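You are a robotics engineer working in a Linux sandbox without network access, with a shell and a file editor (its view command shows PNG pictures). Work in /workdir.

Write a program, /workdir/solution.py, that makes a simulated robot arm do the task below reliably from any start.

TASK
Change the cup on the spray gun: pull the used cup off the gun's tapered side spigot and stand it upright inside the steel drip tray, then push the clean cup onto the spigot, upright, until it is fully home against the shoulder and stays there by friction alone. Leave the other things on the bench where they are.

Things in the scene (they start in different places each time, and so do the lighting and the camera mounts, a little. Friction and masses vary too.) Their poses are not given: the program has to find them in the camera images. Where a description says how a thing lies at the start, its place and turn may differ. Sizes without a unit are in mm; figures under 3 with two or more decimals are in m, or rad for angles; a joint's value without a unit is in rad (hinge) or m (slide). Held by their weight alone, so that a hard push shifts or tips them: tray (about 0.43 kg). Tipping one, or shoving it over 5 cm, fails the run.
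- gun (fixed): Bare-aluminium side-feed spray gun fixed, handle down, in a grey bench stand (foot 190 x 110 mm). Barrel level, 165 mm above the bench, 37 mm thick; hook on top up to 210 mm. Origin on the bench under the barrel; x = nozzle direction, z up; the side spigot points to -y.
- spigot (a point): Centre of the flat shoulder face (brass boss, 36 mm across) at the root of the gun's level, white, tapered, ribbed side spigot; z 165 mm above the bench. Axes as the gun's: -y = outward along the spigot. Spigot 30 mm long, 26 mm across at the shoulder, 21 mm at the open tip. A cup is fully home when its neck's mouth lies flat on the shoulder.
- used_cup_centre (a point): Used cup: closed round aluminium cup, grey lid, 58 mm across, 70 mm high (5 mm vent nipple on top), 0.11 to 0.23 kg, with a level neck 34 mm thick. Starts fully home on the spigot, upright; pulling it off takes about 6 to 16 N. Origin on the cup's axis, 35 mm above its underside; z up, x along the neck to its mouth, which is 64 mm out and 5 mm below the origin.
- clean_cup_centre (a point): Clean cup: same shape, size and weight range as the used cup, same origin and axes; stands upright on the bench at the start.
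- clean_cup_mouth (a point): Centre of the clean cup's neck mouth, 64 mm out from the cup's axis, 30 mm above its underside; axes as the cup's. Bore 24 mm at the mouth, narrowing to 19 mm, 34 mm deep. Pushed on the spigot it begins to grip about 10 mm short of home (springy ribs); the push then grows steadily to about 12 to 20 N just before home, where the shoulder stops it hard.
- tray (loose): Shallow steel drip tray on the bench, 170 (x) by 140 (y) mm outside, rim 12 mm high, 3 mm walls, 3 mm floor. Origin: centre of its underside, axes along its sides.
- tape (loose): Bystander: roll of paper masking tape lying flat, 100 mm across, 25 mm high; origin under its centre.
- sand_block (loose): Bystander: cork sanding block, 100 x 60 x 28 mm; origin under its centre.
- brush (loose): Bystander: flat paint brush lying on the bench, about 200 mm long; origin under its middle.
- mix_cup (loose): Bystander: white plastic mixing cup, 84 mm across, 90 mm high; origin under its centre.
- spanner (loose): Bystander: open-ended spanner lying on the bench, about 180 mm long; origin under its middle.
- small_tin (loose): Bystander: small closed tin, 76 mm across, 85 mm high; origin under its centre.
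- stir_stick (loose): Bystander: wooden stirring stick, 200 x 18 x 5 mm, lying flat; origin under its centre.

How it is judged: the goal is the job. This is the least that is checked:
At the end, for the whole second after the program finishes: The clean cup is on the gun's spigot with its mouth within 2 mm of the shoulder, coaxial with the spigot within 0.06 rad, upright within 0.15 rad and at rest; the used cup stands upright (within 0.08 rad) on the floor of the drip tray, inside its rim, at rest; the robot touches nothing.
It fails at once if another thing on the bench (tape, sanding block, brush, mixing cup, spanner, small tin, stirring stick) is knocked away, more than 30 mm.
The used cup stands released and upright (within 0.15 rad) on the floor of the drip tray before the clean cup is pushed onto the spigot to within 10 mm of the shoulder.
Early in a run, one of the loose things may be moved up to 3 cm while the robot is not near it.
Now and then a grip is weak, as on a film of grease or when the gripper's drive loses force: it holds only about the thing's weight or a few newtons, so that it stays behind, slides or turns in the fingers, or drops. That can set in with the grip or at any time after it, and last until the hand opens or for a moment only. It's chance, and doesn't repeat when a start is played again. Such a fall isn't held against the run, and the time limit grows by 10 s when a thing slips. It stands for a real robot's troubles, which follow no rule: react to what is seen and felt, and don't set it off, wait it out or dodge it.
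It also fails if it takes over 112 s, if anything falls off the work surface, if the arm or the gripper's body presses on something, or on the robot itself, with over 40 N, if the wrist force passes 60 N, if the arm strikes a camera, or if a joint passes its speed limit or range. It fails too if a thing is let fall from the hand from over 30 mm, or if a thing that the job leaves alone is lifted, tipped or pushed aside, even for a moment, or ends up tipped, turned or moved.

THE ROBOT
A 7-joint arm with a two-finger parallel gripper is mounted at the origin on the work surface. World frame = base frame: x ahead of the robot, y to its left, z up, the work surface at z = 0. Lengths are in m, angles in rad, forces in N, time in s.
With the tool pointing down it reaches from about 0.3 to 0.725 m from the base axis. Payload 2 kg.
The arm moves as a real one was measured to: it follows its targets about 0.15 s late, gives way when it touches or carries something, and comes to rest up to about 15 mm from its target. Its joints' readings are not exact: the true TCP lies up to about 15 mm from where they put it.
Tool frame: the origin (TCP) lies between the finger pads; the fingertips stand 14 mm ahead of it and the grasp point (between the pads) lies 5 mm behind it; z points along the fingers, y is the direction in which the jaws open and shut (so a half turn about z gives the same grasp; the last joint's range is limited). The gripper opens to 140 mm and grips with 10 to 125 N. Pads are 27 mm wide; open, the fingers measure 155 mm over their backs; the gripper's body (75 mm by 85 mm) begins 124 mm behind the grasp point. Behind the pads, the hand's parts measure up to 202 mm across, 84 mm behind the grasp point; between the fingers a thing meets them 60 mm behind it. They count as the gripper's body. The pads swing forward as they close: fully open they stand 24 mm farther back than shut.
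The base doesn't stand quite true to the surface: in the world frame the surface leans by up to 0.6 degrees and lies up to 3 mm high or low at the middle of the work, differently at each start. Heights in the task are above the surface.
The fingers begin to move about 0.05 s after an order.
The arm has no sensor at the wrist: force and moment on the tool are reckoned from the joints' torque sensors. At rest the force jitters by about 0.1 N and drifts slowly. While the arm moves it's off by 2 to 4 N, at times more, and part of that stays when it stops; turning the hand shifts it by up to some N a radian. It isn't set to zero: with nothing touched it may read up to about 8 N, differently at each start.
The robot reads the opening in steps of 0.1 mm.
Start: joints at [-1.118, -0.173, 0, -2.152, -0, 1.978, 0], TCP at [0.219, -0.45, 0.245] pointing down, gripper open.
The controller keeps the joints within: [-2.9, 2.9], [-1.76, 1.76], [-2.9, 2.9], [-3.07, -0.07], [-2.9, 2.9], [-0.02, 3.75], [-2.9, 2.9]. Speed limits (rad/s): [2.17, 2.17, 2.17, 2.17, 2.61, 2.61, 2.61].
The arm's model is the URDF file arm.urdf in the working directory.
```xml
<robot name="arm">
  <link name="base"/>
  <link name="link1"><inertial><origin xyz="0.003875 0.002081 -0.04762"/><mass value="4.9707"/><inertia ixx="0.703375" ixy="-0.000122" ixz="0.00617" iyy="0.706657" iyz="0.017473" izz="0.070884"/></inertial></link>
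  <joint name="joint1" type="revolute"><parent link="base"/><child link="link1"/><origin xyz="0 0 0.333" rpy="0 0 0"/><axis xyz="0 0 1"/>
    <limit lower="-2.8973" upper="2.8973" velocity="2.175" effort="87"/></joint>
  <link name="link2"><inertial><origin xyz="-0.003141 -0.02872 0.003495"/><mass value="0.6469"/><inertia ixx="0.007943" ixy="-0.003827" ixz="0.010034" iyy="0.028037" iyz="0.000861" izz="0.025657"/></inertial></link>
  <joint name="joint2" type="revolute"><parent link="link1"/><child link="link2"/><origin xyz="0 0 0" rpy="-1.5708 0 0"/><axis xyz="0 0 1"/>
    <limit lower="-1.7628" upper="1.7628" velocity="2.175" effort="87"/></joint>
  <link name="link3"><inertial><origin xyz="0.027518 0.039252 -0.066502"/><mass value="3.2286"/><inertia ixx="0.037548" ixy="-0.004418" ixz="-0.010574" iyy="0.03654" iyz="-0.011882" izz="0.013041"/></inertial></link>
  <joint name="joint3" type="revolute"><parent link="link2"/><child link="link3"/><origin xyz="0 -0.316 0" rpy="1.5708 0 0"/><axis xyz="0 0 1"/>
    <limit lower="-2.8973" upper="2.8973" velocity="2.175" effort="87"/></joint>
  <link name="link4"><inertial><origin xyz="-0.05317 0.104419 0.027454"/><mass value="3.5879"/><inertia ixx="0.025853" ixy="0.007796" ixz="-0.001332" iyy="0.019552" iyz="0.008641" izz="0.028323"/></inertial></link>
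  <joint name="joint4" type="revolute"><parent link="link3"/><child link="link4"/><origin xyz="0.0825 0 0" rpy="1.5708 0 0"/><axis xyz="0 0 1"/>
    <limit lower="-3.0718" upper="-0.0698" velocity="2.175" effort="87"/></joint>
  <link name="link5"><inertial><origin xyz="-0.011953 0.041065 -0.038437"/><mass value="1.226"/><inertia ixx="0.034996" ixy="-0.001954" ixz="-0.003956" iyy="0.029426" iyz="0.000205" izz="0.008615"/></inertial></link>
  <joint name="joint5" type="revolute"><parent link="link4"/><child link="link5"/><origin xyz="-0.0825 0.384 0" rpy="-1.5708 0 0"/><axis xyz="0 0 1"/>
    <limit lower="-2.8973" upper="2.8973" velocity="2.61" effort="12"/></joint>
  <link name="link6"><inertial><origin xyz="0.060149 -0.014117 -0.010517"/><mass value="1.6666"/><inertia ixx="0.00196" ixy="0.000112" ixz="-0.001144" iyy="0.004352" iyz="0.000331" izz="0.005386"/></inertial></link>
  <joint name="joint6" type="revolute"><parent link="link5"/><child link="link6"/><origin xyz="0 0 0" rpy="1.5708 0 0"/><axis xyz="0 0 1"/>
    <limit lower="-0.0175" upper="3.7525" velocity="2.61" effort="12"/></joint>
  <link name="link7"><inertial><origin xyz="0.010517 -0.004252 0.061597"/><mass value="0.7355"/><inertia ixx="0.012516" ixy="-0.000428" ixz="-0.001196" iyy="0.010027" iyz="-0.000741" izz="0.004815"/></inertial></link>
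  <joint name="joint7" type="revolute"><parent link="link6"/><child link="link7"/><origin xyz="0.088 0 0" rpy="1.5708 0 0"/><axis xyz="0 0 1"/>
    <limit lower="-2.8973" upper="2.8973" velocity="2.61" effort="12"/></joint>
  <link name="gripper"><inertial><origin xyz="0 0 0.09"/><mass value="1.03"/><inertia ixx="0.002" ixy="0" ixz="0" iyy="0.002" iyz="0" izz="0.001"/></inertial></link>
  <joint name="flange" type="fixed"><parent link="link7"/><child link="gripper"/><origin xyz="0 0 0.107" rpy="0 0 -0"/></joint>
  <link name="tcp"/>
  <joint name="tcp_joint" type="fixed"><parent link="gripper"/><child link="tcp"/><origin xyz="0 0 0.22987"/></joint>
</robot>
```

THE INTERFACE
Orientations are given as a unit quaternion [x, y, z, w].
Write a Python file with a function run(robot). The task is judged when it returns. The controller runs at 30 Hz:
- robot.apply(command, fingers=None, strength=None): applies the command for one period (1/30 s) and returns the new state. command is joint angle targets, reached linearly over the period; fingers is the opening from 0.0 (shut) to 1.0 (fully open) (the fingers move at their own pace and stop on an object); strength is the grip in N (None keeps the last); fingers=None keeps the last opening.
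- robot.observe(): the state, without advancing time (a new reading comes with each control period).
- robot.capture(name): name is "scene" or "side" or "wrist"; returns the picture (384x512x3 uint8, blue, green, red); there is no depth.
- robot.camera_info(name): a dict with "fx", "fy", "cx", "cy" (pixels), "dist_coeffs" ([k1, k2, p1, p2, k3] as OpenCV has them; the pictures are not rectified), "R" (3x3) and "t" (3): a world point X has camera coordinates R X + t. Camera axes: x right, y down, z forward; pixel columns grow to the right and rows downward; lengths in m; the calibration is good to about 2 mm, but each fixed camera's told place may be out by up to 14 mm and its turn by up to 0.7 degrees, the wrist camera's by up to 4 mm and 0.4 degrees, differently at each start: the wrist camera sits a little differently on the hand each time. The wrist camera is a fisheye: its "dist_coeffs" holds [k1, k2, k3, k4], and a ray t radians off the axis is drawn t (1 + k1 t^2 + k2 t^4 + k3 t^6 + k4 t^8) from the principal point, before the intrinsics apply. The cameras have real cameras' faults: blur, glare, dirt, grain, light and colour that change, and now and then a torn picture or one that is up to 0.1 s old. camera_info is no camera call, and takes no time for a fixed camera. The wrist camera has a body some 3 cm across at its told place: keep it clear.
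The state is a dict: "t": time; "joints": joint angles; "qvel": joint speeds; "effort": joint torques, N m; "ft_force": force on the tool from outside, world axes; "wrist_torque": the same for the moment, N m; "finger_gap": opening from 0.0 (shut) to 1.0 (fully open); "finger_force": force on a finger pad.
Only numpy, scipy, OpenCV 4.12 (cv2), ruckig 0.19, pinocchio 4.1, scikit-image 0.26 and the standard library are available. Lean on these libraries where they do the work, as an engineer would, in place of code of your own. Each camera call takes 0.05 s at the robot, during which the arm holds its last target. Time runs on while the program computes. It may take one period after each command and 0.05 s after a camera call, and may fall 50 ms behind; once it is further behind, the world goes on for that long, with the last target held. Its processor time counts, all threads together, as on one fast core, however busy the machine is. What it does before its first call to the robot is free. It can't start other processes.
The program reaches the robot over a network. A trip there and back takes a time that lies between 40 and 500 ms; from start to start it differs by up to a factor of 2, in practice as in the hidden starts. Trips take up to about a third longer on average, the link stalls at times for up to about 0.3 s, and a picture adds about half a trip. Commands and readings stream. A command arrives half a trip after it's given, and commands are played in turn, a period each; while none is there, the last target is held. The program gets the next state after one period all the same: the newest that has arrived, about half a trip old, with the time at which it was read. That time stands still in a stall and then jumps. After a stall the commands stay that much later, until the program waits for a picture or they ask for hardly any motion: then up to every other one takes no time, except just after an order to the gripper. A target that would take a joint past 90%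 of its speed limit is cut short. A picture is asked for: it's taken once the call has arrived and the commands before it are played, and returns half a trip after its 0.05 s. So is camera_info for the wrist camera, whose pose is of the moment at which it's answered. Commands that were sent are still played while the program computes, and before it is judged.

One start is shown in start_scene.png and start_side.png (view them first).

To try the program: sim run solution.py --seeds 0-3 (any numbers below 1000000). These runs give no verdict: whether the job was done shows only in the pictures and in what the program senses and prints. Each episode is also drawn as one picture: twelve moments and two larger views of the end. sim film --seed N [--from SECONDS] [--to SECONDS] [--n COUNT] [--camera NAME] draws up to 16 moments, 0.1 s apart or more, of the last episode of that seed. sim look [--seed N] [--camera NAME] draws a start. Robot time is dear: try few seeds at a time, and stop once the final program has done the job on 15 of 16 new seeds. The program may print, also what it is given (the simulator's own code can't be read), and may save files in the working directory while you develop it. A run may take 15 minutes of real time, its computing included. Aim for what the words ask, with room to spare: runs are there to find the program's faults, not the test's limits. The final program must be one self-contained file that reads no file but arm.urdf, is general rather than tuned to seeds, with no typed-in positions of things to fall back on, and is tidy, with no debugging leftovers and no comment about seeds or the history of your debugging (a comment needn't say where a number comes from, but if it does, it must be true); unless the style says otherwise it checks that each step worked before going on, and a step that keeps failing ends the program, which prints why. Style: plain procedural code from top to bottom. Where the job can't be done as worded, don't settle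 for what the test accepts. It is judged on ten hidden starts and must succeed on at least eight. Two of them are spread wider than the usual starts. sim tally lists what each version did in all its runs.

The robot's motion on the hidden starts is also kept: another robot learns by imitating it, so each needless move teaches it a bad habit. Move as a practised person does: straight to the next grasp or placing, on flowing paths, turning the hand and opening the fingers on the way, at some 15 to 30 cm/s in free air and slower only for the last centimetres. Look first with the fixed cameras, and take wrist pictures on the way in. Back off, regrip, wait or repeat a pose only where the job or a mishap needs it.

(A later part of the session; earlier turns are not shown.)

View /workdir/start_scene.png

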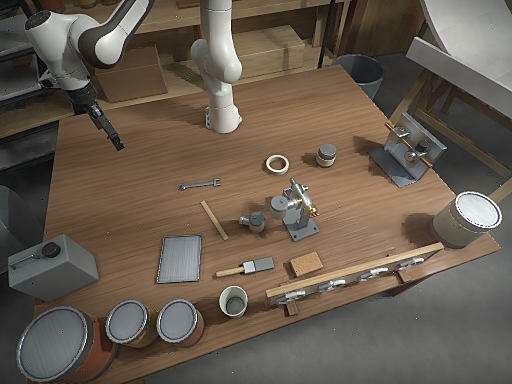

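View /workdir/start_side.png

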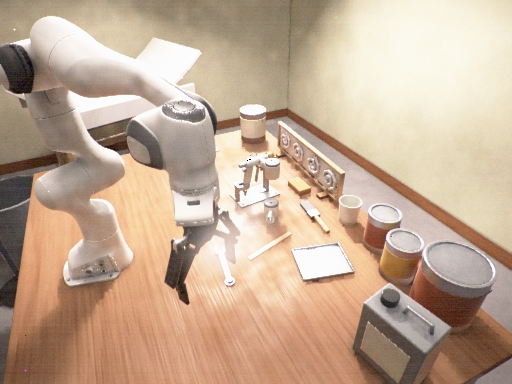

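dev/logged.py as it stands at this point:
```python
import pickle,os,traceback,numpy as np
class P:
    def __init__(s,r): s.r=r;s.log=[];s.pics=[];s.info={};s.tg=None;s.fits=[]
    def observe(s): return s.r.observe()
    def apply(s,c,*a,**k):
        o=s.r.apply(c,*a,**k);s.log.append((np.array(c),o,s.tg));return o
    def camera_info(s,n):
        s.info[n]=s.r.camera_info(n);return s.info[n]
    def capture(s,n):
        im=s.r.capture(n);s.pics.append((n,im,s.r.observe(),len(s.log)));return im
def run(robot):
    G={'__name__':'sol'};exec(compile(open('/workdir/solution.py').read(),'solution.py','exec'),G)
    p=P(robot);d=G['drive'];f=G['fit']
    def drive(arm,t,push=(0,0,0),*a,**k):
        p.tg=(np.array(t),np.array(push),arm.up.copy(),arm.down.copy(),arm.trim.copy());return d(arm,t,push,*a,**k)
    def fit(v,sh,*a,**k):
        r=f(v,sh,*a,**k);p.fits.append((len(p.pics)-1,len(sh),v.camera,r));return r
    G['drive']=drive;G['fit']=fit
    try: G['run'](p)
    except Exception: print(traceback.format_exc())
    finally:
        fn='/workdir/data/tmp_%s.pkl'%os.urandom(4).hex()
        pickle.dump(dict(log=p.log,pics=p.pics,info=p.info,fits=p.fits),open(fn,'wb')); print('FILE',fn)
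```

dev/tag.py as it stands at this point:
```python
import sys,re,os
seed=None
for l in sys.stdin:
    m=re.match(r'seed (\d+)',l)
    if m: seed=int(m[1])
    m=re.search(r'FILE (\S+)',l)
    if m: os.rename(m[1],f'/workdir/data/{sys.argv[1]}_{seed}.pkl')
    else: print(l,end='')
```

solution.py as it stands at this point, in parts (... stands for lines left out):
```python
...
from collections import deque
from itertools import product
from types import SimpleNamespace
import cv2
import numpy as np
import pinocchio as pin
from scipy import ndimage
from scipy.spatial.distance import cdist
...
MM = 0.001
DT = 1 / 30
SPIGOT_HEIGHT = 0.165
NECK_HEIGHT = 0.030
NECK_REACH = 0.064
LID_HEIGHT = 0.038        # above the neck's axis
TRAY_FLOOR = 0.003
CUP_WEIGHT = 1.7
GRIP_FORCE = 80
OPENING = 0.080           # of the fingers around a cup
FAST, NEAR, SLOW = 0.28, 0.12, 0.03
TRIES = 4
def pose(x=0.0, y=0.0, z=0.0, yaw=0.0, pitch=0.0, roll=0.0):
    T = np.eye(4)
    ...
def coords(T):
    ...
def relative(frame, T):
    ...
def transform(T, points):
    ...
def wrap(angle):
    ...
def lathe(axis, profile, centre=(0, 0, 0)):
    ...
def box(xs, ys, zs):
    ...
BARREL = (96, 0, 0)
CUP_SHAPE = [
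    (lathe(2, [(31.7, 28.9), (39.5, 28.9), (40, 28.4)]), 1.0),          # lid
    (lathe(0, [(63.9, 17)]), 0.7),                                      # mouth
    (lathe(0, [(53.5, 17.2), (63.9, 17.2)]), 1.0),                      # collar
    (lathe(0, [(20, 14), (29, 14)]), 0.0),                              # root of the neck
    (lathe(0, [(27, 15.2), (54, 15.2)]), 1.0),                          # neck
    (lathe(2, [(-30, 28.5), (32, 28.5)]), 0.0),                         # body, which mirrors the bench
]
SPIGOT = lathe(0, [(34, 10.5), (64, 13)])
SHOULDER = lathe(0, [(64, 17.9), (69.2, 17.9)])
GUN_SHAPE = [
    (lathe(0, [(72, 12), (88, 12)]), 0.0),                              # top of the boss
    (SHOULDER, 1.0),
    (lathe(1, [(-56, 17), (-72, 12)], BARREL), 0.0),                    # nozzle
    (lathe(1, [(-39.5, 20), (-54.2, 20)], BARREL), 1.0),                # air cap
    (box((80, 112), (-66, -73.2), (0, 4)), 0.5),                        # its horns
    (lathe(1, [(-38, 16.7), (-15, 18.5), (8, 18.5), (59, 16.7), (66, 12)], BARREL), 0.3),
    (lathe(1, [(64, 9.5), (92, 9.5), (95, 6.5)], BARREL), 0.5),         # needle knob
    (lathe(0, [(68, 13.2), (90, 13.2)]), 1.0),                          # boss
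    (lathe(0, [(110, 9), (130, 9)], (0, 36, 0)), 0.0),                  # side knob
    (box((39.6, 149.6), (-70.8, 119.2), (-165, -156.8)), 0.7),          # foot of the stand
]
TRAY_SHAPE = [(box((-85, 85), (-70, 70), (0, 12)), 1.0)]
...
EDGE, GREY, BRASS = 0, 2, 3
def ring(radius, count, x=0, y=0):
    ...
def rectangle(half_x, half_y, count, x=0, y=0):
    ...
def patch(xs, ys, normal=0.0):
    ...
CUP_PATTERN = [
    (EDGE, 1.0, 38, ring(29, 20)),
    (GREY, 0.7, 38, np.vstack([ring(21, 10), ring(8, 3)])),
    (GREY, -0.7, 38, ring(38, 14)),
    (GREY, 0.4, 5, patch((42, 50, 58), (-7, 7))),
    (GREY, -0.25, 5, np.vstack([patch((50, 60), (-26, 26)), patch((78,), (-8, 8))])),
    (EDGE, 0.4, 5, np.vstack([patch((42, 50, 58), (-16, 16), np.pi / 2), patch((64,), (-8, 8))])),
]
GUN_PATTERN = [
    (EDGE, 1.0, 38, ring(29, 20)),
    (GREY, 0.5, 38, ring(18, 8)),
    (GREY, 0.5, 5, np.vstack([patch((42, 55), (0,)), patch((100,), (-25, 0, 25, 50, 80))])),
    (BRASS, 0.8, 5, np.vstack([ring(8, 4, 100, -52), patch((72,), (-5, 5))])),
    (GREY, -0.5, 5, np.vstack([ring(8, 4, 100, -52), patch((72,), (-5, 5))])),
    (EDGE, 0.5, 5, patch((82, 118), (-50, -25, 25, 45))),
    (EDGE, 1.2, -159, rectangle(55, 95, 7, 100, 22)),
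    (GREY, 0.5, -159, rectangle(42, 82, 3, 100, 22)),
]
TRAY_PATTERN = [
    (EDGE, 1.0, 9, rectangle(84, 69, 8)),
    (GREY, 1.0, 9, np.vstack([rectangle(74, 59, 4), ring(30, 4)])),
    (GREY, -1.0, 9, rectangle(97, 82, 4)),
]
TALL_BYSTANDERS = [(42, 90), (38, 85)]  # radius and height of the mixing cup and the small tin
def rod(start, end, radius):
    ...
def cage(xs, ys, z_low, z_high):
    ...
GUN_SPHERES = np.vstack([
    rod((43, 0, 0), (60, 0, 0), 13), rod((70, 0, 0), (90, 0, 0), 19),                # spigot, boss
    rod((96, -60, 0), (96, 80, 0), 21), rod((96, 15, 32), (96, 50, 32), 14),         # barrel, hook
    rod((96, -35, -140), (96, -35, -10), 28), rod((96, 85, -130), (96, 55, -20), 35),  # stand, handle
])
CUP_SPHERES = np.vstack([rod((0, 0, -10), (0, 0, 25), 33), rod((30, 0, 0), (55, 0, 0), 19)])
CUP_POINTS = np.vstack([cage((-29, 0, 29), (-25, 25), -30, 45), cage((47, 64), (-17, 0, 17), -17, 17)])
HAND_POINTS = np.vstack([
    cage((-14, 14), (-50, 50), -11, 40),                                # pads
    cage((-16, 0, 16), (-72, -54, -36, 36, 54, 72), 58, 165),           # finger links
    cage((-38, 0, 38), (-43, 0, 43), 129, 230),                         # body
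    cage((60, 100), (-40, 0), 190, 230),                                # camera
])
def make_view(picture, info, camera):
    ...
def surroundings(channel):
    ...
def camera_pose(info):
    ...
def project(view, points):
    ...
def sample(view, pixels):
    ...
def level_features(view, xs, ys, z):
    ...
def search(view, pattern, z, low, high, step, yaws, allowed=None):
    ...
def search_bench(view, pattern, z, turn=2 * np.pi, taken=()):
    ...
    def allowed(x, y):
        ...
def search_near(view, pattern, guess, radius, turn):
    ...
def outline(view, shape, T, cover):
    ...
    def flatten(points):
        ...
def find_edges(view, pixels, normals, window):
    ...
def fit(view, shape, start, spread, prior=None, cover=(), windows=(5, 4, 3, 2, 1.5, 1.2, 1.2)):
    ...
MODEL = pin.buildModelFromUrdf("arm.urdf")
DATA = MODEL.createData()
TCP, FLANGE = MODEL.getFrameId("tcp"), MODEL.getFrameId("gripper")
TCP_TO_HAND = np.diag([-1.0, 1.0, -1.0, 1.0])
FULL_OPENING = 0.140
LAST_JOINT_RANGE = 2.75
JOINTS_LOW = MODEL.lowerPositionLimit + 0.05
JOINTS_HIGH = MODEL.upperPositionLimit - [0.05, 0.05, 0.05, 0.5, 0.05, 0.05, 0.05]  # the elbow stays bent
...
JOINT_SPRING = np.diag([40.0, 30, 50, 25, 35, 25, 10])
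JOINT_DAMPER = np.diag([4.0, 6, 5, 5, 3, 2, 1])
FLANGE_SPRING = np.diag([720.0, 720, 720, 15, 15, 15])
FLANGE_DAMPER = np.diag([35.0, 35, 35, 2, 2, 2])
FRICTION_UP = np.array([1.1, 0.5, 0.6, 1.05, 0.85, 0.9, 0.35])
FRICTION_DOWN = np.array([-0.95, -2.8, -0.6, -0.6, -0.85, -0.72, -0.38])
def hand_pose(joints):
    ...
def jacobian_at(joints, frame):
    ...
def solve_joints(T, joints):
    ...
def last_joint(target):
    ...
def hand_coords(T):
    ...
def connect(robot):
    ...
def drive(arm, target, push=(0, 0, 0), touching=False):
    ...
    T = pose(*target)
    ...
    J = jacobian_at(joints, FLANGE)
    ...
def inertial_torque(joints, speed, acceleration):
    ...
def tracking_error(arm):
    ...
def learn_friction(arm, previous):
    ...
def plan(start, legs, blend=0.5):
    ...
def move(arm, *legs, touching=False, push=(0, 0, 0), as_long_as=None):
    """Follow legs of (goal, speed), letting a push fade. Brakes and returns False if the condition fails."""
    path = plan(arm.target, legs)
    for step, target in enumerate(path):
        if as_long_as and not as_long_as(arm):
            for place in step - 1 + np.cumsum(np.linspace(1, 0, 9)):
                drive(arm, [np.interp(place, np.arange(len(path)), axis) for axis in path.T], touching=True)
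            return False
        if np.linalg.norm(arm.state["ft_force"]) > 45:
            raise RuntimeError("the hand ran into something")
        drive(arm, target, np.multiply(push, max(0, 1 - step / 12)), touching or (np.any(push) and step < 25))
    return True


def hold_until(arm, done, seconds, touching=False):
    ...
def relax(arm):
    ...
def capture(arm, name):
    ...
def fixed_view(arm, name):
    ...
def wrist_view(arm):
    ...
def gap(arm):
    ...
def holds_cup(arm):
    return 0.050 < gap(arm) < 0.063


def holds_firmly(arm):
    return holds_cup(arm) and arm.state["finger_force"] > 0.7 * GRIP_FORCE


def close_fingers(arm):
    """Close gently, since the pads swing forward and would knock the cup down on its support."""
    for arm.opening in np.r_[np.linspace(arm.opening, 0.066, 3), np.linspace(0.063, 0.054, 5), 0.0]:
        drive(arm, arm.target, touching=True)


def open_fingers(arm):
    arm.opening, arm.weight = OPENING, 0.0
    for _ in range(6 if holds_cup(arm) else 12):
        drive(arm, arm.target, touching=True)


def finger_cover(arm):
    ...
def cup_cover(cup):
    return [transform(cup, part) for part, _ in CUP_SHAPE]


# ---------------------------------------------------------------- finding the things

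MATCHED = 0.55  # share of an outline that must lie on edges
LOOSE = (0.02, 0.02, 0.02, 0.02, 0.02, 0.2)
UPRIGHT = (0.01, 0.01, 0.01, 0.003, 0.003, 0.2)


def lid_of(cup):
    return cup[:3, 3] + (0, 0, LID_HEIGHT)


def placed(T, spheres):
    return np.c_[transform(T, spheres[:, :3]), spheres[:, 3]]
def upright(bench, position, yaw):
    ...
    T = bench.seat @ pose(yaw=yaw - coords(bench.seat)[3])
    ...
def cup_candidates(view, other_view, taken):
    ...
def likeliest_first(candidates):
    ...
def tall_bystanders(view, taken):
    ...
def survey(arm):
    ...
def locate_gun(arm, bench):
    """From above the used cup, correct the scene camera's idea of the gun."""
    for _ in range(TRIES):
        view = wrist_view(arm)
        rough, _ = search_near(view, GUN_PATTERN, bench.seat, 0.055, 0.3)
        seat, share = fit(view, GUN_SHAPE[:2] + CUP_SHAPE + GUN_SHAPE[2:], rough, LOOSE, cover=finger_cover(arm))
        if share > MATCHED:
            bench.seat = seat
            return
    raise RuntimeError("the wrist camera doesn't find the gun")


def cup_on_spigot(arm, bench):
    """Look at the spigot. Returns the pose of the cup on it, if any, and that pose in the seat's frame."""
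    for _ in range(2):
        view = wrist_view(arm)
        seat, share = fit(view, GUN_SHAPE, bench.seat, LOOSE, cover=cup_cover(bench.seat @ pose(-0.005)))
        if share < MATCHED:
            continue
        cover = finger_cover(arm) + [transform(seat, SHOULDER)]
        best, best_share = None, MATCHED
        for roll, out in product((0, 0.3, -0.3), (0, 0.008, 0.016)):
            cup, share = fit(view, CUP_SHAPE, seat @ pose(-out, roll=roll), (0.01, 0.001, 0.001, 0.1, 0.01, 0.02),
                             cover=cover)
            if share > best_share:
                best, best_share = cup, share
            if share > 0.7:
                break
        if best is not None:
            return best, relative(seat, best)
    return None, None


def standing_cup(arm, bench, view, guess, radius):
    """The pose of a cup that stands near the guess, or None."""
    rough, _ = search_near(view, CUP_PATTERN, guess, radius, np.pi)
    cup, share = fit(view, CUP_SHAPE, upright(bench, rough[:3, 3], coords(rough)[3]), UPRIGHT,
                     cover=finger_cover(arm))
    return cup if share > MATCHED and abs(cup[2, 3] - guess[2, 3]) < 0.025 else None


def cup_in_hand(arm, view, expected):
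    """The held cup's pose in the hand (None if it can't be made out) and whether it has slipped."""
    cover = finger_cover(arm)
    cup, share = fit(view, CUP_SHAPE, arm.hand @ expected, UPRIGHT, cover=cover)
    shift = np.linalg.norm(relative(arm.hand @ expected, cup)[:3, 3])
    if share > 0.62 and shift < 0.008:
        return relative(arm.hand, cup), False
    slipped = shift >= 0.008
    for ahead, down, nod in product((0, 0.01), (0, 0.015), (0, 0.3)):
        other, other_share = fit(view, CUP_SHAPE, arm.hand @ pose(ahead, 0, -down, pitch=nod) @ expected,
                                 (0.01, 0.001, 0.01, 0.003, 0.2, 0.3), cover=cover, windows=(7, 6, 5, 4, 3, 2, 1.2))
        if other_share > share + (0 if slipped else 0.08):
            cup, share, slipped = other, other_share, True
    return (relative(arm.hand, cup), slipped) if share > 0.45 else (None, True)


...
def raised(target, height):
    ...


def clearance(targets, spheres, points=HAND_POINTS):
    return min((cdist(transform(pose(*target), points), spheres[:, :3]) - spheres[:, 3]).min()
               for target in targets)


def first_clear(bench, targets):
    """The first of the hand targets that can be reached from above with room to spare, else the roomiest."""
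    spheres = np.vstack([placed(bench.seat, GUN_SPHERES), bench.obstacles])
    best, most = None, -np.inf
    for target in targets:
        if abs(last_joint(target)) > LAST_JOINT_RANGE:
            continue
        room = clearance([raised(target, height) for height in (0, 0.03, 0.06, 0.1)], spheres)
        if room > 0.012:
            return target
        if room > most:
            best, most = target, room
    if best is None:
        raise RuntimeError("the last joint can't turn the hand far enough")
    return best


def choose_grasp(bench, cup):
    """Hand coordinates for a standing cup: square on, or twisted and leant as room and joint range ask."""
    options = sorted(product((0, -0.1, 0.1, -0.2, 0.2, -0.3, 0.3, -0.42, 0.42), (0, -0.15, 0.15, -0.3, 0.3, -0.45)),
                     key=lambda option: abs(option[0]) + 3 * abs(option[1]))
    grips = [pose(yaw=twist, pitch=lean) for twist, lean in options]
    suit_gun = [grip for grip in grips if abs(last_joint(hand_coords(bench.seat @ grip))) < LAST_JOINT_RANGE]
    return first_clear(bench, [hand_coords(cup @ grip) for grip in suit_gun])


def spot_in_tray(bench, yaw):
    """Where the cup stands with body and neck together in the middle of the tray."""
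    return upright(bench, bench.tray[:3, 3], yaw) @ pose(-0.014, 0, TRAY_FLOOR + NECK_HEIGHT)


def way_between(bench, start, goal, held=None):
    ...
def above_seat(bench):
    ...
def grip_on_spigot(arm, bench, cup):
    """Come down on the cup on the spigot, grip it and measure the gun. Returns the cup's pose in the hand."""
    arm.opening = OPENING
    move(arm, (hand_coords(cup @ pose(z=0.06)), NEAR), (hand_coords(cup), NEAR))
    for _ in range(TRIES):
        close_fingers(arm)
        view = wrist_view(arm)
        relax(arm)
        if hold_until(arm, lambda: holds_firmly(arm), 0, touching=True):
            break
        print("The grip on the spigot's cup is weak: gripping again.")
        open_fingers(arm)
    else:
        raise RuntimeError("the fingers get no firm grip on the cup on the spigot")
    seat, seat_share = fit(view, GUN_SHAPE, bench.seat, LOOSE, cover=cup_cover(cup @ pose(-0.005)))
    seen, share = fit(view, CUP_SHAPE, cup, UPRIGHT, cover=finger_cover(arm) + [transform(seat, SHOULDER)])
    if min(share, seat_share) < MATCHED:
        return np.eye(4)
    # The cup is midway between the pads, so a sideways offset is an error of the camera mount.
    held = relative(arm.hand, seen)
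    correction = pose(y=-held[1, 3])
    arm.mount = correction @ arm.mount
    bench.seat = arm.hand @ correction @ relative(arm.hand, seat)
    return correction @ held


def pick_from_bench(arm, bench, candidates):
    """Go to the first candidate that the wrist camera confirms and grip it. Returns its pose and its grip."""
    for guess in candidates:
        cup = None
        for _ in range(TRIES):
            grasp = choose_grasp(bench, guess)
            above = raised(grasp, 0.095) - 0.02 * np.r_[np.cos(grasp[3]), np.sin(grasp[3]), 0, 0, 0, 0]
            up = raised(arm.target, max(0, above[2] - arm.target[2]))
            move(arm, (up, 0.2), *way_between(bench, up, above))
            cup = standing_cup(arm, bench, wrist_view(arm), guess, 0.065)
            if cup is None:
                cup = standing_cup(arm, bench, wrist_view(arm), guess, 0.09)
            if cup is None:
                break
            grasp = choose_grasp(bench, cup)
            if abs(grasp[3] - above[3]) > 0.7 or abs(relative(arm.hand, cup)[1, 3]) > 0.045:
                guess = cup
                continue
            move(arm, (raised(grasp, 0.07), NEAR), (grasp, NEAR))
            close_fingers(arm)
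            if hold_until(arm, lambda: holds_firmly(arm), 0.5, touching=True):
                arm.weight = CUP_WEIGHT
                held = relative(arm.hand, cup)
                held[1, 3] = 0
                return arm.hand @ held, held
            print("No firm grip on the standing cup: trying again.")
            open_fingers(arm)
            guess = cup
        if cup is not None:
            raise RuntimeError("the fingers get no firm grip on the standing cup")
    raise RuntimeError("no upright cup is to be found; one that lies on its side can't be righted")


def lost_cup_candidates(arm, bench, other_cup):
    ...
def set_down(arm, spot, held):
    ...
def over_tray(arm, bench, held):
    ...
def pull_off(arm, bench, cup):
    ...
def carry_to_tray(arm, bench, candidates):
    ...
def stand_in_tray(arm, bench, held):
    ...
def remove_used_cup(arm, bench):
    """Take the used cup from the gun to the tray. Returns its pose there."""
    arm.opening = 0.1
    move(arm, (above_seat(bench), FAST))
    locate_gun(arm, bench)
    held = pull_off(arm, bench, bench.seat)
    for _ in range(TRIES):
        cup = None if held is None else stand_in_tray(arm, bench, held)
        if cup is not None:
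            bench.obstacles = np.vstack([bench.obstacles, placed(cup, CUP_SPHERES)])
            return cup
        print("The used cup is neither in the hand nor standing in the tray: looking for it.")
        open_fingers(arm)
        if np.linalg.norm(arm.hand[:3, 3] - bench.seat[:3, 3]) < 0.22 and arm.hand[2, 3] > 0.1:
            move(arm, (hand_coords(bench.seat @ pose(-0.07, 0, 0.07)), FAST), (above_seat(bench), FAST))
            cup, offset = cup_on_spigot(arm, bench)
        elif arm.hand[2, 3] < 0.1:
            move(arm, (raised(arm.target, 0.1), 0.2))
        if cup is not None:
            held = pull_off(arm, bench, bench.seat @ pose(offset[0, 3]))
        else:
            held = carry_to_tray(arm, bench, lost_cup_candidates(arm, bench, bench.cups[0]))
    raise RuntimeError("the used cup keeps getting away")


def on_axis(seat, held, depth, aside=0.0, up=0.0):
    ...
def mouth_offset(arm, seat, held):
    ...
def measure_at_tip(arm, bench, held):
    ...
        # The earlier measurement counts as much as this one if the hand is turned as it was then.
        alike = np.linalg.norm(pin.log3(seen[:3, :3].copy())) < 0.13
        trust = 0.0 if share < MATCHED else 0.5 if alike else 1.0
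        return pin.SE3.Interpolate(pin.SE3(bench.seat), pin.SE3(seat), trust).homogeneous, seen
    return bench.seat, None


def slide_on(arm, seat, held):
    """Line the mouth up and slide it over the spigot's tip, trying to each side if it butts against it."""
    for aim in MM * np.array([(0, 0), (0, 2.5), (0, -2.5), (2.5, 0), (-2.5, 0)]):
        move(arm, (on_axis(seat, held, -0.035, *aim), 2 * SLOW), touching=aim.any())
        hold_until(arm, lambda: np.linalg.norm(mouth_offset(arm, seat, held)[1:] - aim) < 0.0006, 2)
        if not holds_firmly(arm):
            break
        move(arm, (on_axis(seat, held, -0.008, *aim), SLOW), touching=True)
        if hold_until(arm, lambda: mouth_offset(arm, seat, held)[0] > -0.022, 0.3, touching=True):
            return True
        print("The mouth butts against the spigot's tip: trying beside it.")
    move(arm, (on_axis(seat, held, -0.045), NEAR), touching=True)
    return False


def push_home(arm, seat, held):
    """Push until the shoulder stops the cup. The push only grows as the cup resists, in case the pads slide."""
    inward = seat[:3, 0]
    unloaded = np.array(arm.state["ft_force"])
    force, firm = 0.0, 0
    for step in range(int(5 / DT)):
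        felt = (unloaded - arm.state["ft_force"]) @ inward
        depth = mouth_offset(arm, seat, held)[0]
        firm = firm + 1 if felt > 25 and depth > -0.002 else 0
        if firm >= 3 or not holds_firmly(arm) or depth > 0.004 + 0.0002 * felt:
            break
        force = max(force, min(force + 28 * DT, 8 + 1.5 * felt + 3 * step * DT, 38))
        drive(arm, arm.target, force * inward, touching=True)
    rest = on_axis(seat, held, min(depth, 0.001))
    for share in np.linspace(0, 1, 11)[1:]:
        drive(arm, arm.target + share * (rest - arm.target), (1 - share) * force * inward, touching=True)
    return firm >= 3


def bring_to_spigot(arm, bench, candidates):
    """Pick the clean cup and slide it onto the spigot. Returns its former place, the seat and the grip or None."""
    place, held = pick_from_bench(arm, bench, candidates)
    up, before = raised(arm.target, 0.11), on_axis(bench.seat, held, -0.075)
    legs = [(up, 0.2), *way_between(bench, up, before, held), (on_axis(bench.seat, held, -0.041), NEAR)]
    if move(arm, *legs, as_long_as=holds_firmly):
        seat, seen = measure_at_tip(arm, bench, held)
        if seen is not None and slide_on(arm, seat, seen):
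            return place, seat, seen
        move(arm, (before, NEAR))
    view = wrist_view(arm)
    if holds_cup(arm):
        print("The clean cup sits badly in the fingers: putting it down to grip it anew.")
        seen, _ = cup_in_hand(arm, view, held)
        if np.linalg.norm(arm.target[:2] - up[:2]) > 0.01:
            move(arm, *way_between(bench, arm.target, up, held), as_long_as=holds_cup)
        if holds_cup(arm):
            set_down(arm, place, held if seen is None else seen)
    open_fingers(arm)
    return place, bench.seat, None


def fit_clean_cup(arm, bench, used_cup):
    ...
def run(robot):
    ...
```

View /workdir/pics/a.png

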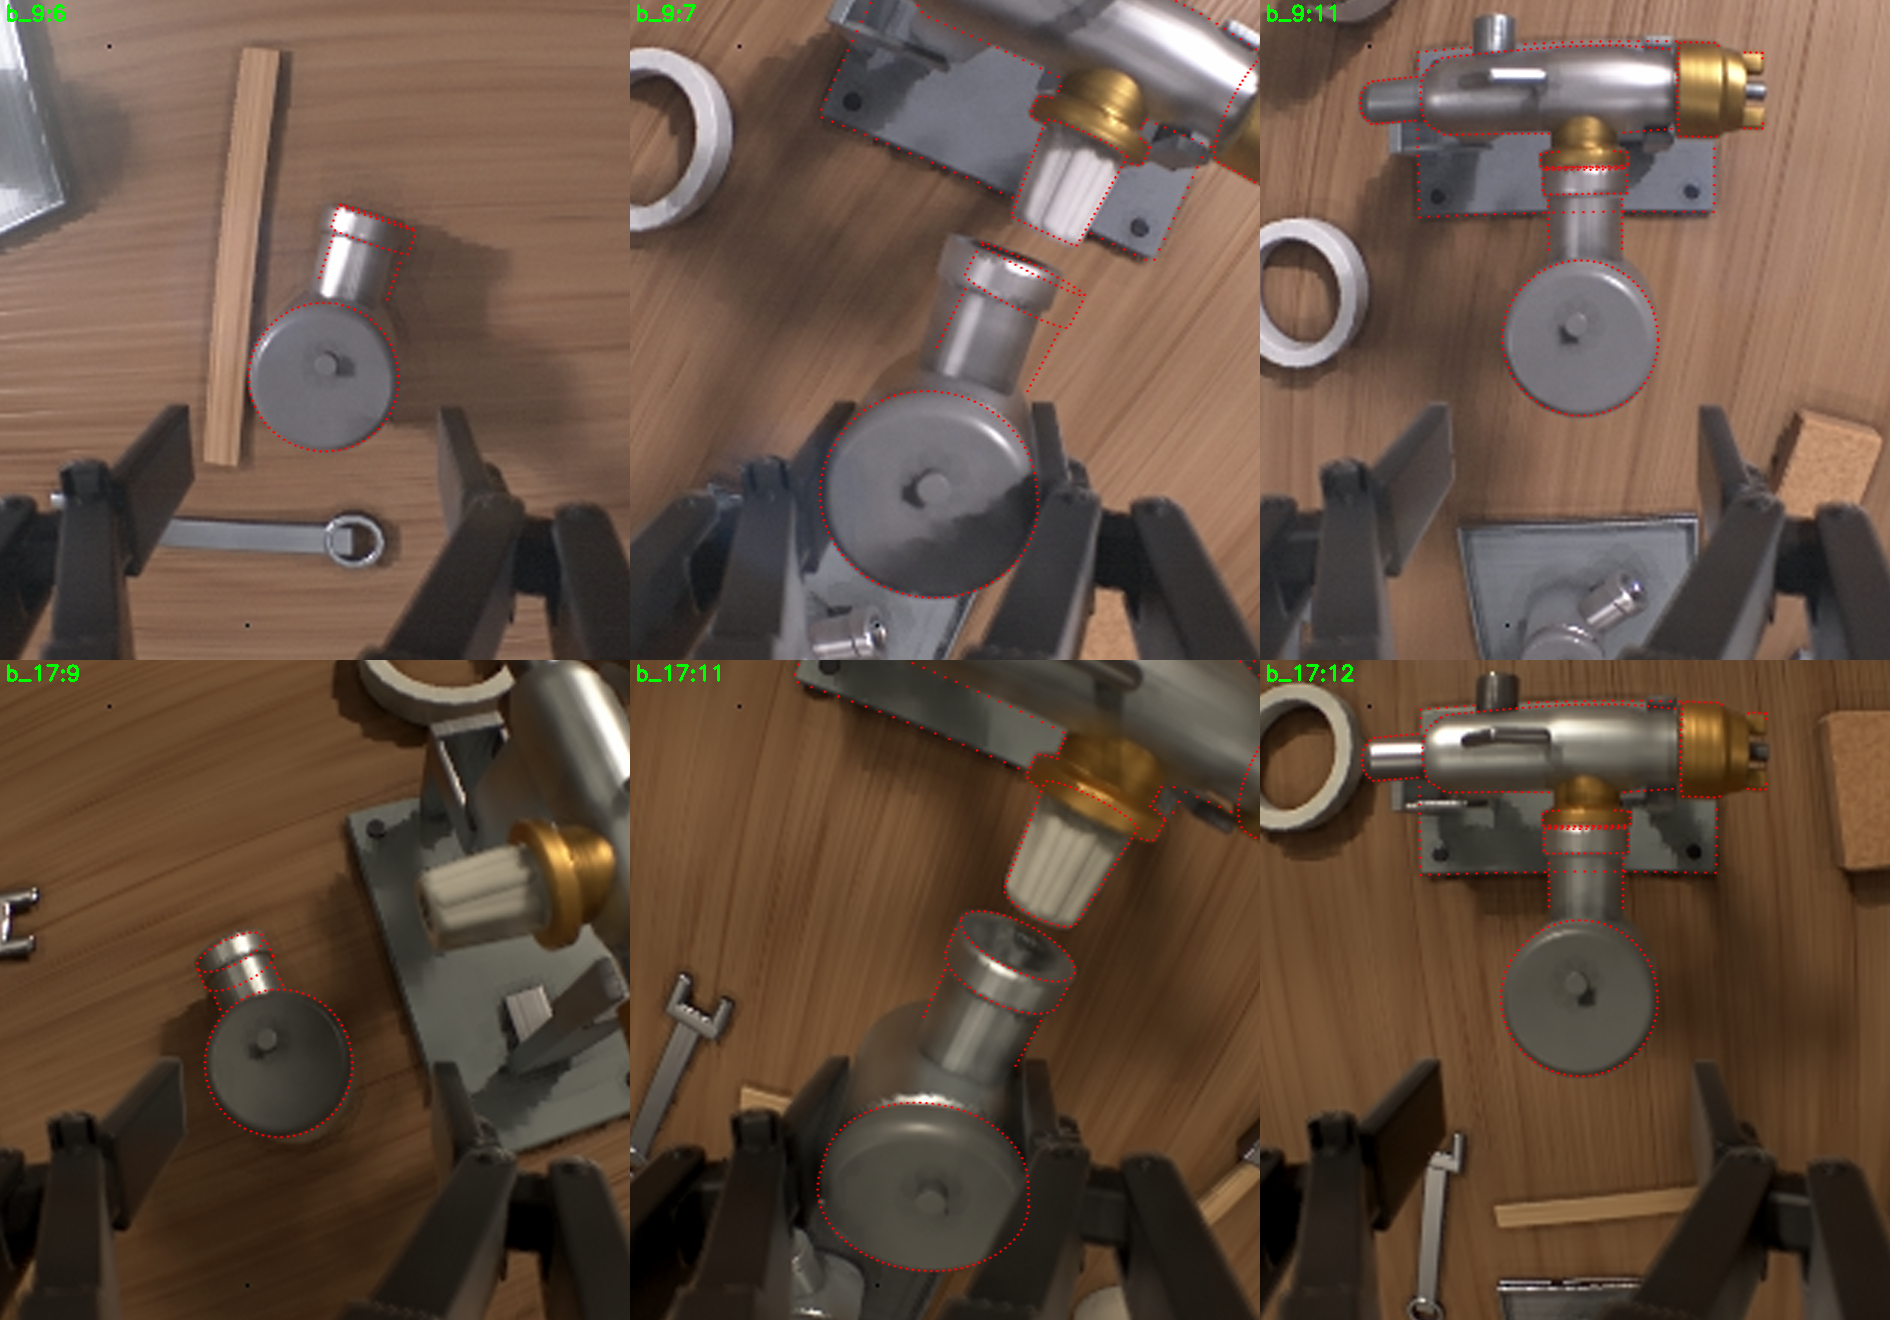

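```bash
cd /workdir; python3 - <<'E'
exec(open('dev/ed.py').read())
between("def close_fingers","def open_fingers",'''def close_fingers(arm):
    arm.opening = 0.0
    for _ in range(5):
        drive(arm, arm.target, touching=True)


''')
rep("def lid_of(cup):",'''def fit_cup(view, start, cover, spread=UPRIGHT):
    """Fit a cup, then retry with the neck turned to either side, as its highlights can pass for its edges."""
    fits = [fit(view, CUP_SHAPE, start, spread, cover=cover)]
    for turn in (-0.07, 0.07, -0.14, 0.14, -0.21, 0.21):
        fits.append(fit(view, CUP_SHAPE, fits[0][0] @ pose(yaw=turn), spread, start, cover, (2.5, 1.5, 1.2, 1.2)))
    return max(fits, key=lambda item: item[1])


def lid_of(cup):''')
rep('''    cup, share = fit(view, CUP_SHAPE, upright(bench, rough[:3, 3], coords(rough)[3]), UPRIGHT,
                     cover=finger_cover(arm))''','''    cup, share = fit_cup(view, upright(bench, rough[:3, 3], coords(rough)[3]), finger_cover(arm))''')
rep("fit(view, CUP_SHAPE, arm.hand @ expected, UPRIGHT, cover=cover)","fit_cup(view, arm.hand @ expected, cover)")
rep("fit(view, CUP_SHAPE, cup, UPRIGHT, cover=finger_cover(arm) + [transform(seat, SHOULDER)])","fit(view, CUP_SHAPE, seat @ relative(bench.seat, cup), ON_SPIGOT,\n                      cover=finger_cover(arm) + [transform(seat, SHOULDER)], windows=(3, 2, 1.5, 1.2))")
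rep("UPRIGHT = (0.01, 0.01, 0.01, 0.003, 0.003, 0.2)\n","UPRIGHT = (0.01, 0.01, 0.01, 0.003, 0.003, 0.2)\nON_SPIGOT = (0.01, 0.0003, 0.0005, 0.05, 0.005, 0.005)\n")
rep('''(0.01, 0.001, 0.001, 0.1, 0.01, 0.02),
                             cover=cover)''',"ON_SPIGOT, cover=cover)")
rep("def first_clear(bench, targets):","def first_clear(bench, targets, spare=0.016):");rep("room > 0.012","room > spare")
between("def choose_grasp","def spot_in_tray",'''def choose_grasp(bench, cup, planned=None):
    """Hand coordinates for a standing cup: square on, or twisted and leant as room and joint range ask.

    planned: the grasp chosen before the cup was measured closely, which is departed from reluctantly.
    """
    options = []
    for twist, lean in product((0, -0.1, 0.1, -0.2, 0.2, -0.3, 0.3, -0.42, 0.42), (0, -0.15, 0.15, -0.3, 0.3, -0.45)):
        grip = pose(yaw=twist, pitch=lean)
        if abs(last_joint(hand_coords(bench.seat @ grip))) < LAST_JOINT_RANGE:
            target = hand_coords(cup @ grip)
            departure = 0 if planned is None else abs(target - planned)[3:] @ (0.7, 1.5, 1.5)
            options.append((abs(twist) + 3 * abs(lean) + departure, target))
    targets = [target for _, target in sorted(options, key=lambda option: option[0])]
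    return first_clear(bench, targets) if planned is None else first_clear(bench, targets, spare=0.008)


''')
rep('''        cup = None
        for _ in range(TRIES):
            grasp = choose_grasp(bench, guess)
''','''        grasp = choose_grasp(bench, guess)
        for _ in range(TRIES):
''')
rep("            grasp = choose_grasp(bench, cup)\n","            guess, grasp = cup, choose_grasp(bench, cup, grasp)\n")
rep("                guess = cup\n                continue","                continue");rep("            open_fingers(arm)\n            guess = cup\n","            open_fingers(arm)\n")
rep('''            bench.seat = seat
            return
''','''            shift = pose(*(seat - bench.seat)[:3, 3])
            bench.seat, bench.tray = seat, shift @ bench.tray
            bench.cups, bench.obstacles = [shift @ cup for cup in bench.cups], placed(shift, bench.obstacles)
            return
''')
rep("correct the scene camera's idea of the gun.","measure the gun, and shift all that the scene camera found to agree.")
between("def slide_on","def push_home",'''def slide_on(arm, bench, held):
    """Line the mouth up and slide it over the spigot's tip. Returns the seat and the grip, None on failure."""
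    for aim in MM * np.array([(0, 0), (0, 2), (0, -2), (2, 0), (-2, 0)]):
        seat, held = measure_at_tip(arm, bench, held)
        if held is None:
            break
        move(arm, (on_axis(seat, held, -0.035, *aim), 2 * SLOW))
        hold_until(arm, lambda: np.linalg.norm(mouth_offset(arm, seat, held)[1:] - aim) < 0.0007, 2)
        unloaded = np.array(arm.state["ft_force"])

        def entered():
            return mouth_offset(arm, seat, held)[0] > -0.022

        def runs_free(arm):
            return entered() or (unloaded - arm.state["ft_force"]) @ seat[:3, 0] < 7

        if holds_firmly(arm):
            move(arm, (on_axis(seat, held, -0.008, *aim), SLOW), touching=True, as_long_as=runs_free)
            if hold_until(arm, entered, 0.2, touching=True):
                return seat, held
            print("The mouth butts against the spigot's tip: measuring again.")
        move(arm, (on_axis(seat, held, -0.043), NEAR), touching=True)
    return seat, None


''')
rep('''    force, firm = 0.0, 0
''','''    force, firm = 0.0, 0
    lead_in = plan(arm.target, [(on_axis(seat, held, -0.007), SLOW)])
''')
rep("        drive(arm, arm.target, force * inward, touching=True)\n","        drive(arm, lead_in[min(step, len(lead_in) - 1)], force * inward, touching=True)\n")
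between("    rest = on_axis(","    return firm >= 3",'''    move(arm, (on_axis(seat, held, min(depth, 0.001)), NEAR), push=force * inward)
''')
rep("        if np.linalg.norm(arm.state[\"ft_force\"]) > 45:","        if not np.any(push) and np.linalg.norm(arm.state[\"ft_force\"]) > 50:")
between("        seat, seen = measure_at_tip(arm, bench, held)\n        if seen is not None and","    open_fingers(arm)\n    return place",'''        seat, seen = slide_on(arm, bench, held)
        if seen is not None:
            return place, seat, seen
        back = [(before, NEAR), *way_between(bench, before, up, held)]
    elif np.linalg.norm(arm.target[:2] - up[:2]) > 0.02:
        back = way_between(bench, arm.target, up, held)
    else:
        back = []
    if holds_cup(arm):
        print("The clean cup sits badly in the fingers: putting it down to grip it anew.")
        if not back or move(arm, *back, as_long_as=holds_cup):
            set_down(arm, place, held)
''')
save()
E
sim run dev/logged.py --seeds 9,17,16,23,0,3 | python3 dev/tag.py c
```

```text
seed 9: ran (29.08 s, 1.33 s of it while the program computed)
  peaks (forces smoothed over 0.04 s; joint_speed as a share of its limit): {'wrist_N': 32.01, 'joint_speed': 0.39}
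  printed:
    Done: the used cup stands in the tray and the clean cup is home.
seed 17: ran (43.63 s, 1.56 s of it while the program computed)
  peaks (forces smoothed over 0.04 s; joint_speed as a share of its limit): {'wrist_N': 31.51, 'joint_speed': 0.83}
  printed:
    The grip on the spigot's cup is weak: gripping again.
    The grip on the spigot's cup is weak: gripping again.
    The clean cup sits badly in the fingers: putting it down to grip it anew.
    Done: the used cup stands in the tray and the clean cup is home.
seed 16: ran (32.69 s, 1.32 s of it while the program computed)
  peaks (forces smoothed over 0.04 s; joint_speed as a share of its limit): {'wrist_N': 30.67, 'joint_speed': 0.59}
  printed:
    Done: the used cup stands in the tray and the clean cup is home.
seed 23: ran (33.57 s, 1.31 s of it while the program computed)
  peaks (forces smoothed over 0.04 s; joint_speed as a share of its limit): {'wrist_N': 30.84, 'joint_speed': 0.61}
  printed:
    The grip on the spigot's cup is weak: gripping again.
    Done: the used cup stands in the tray and the clean cup is home.
seed 0: ran (31.7 s, 1.28 s of it while the program computed)
  peaks (forces smoothed over 0.04 s; joint_speed as a share of its limit): {'wrist_N': 31.28, 'joint_speed': 0.52}
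  printed:
    Done: the used cup stands in the tray and the clean cup is home.
seed 3: ran (38.92 s, 1.36 s of it while the program computed)
  peaks (forces smoothed over 0.04 s; joint_speed as a share of its limit): {'wrist_N': 31.35, 'joint_speed': 0.6}
  printed:
    The clean cup sits badly in the fingers: putting it down to grip it anew.
    Done: the used cup stands in the tray and the clean cup is home.
seed 0 drawn, picture: /workdir/pics/film_47_0.png
seed 3 drawn, picture: /workdir/pics/film_47_3.png
seed 9 drawn, picture: /workdir/pics/film_47_9.png
seed 16 drawn, picture: /workdir/pics/film_47_16.png
seed 17 drawn, picture: /workdir/pics/film_47_17.png
seed 23 drawn, picture: /workdir/pics/film_47_23.png
6 run
```

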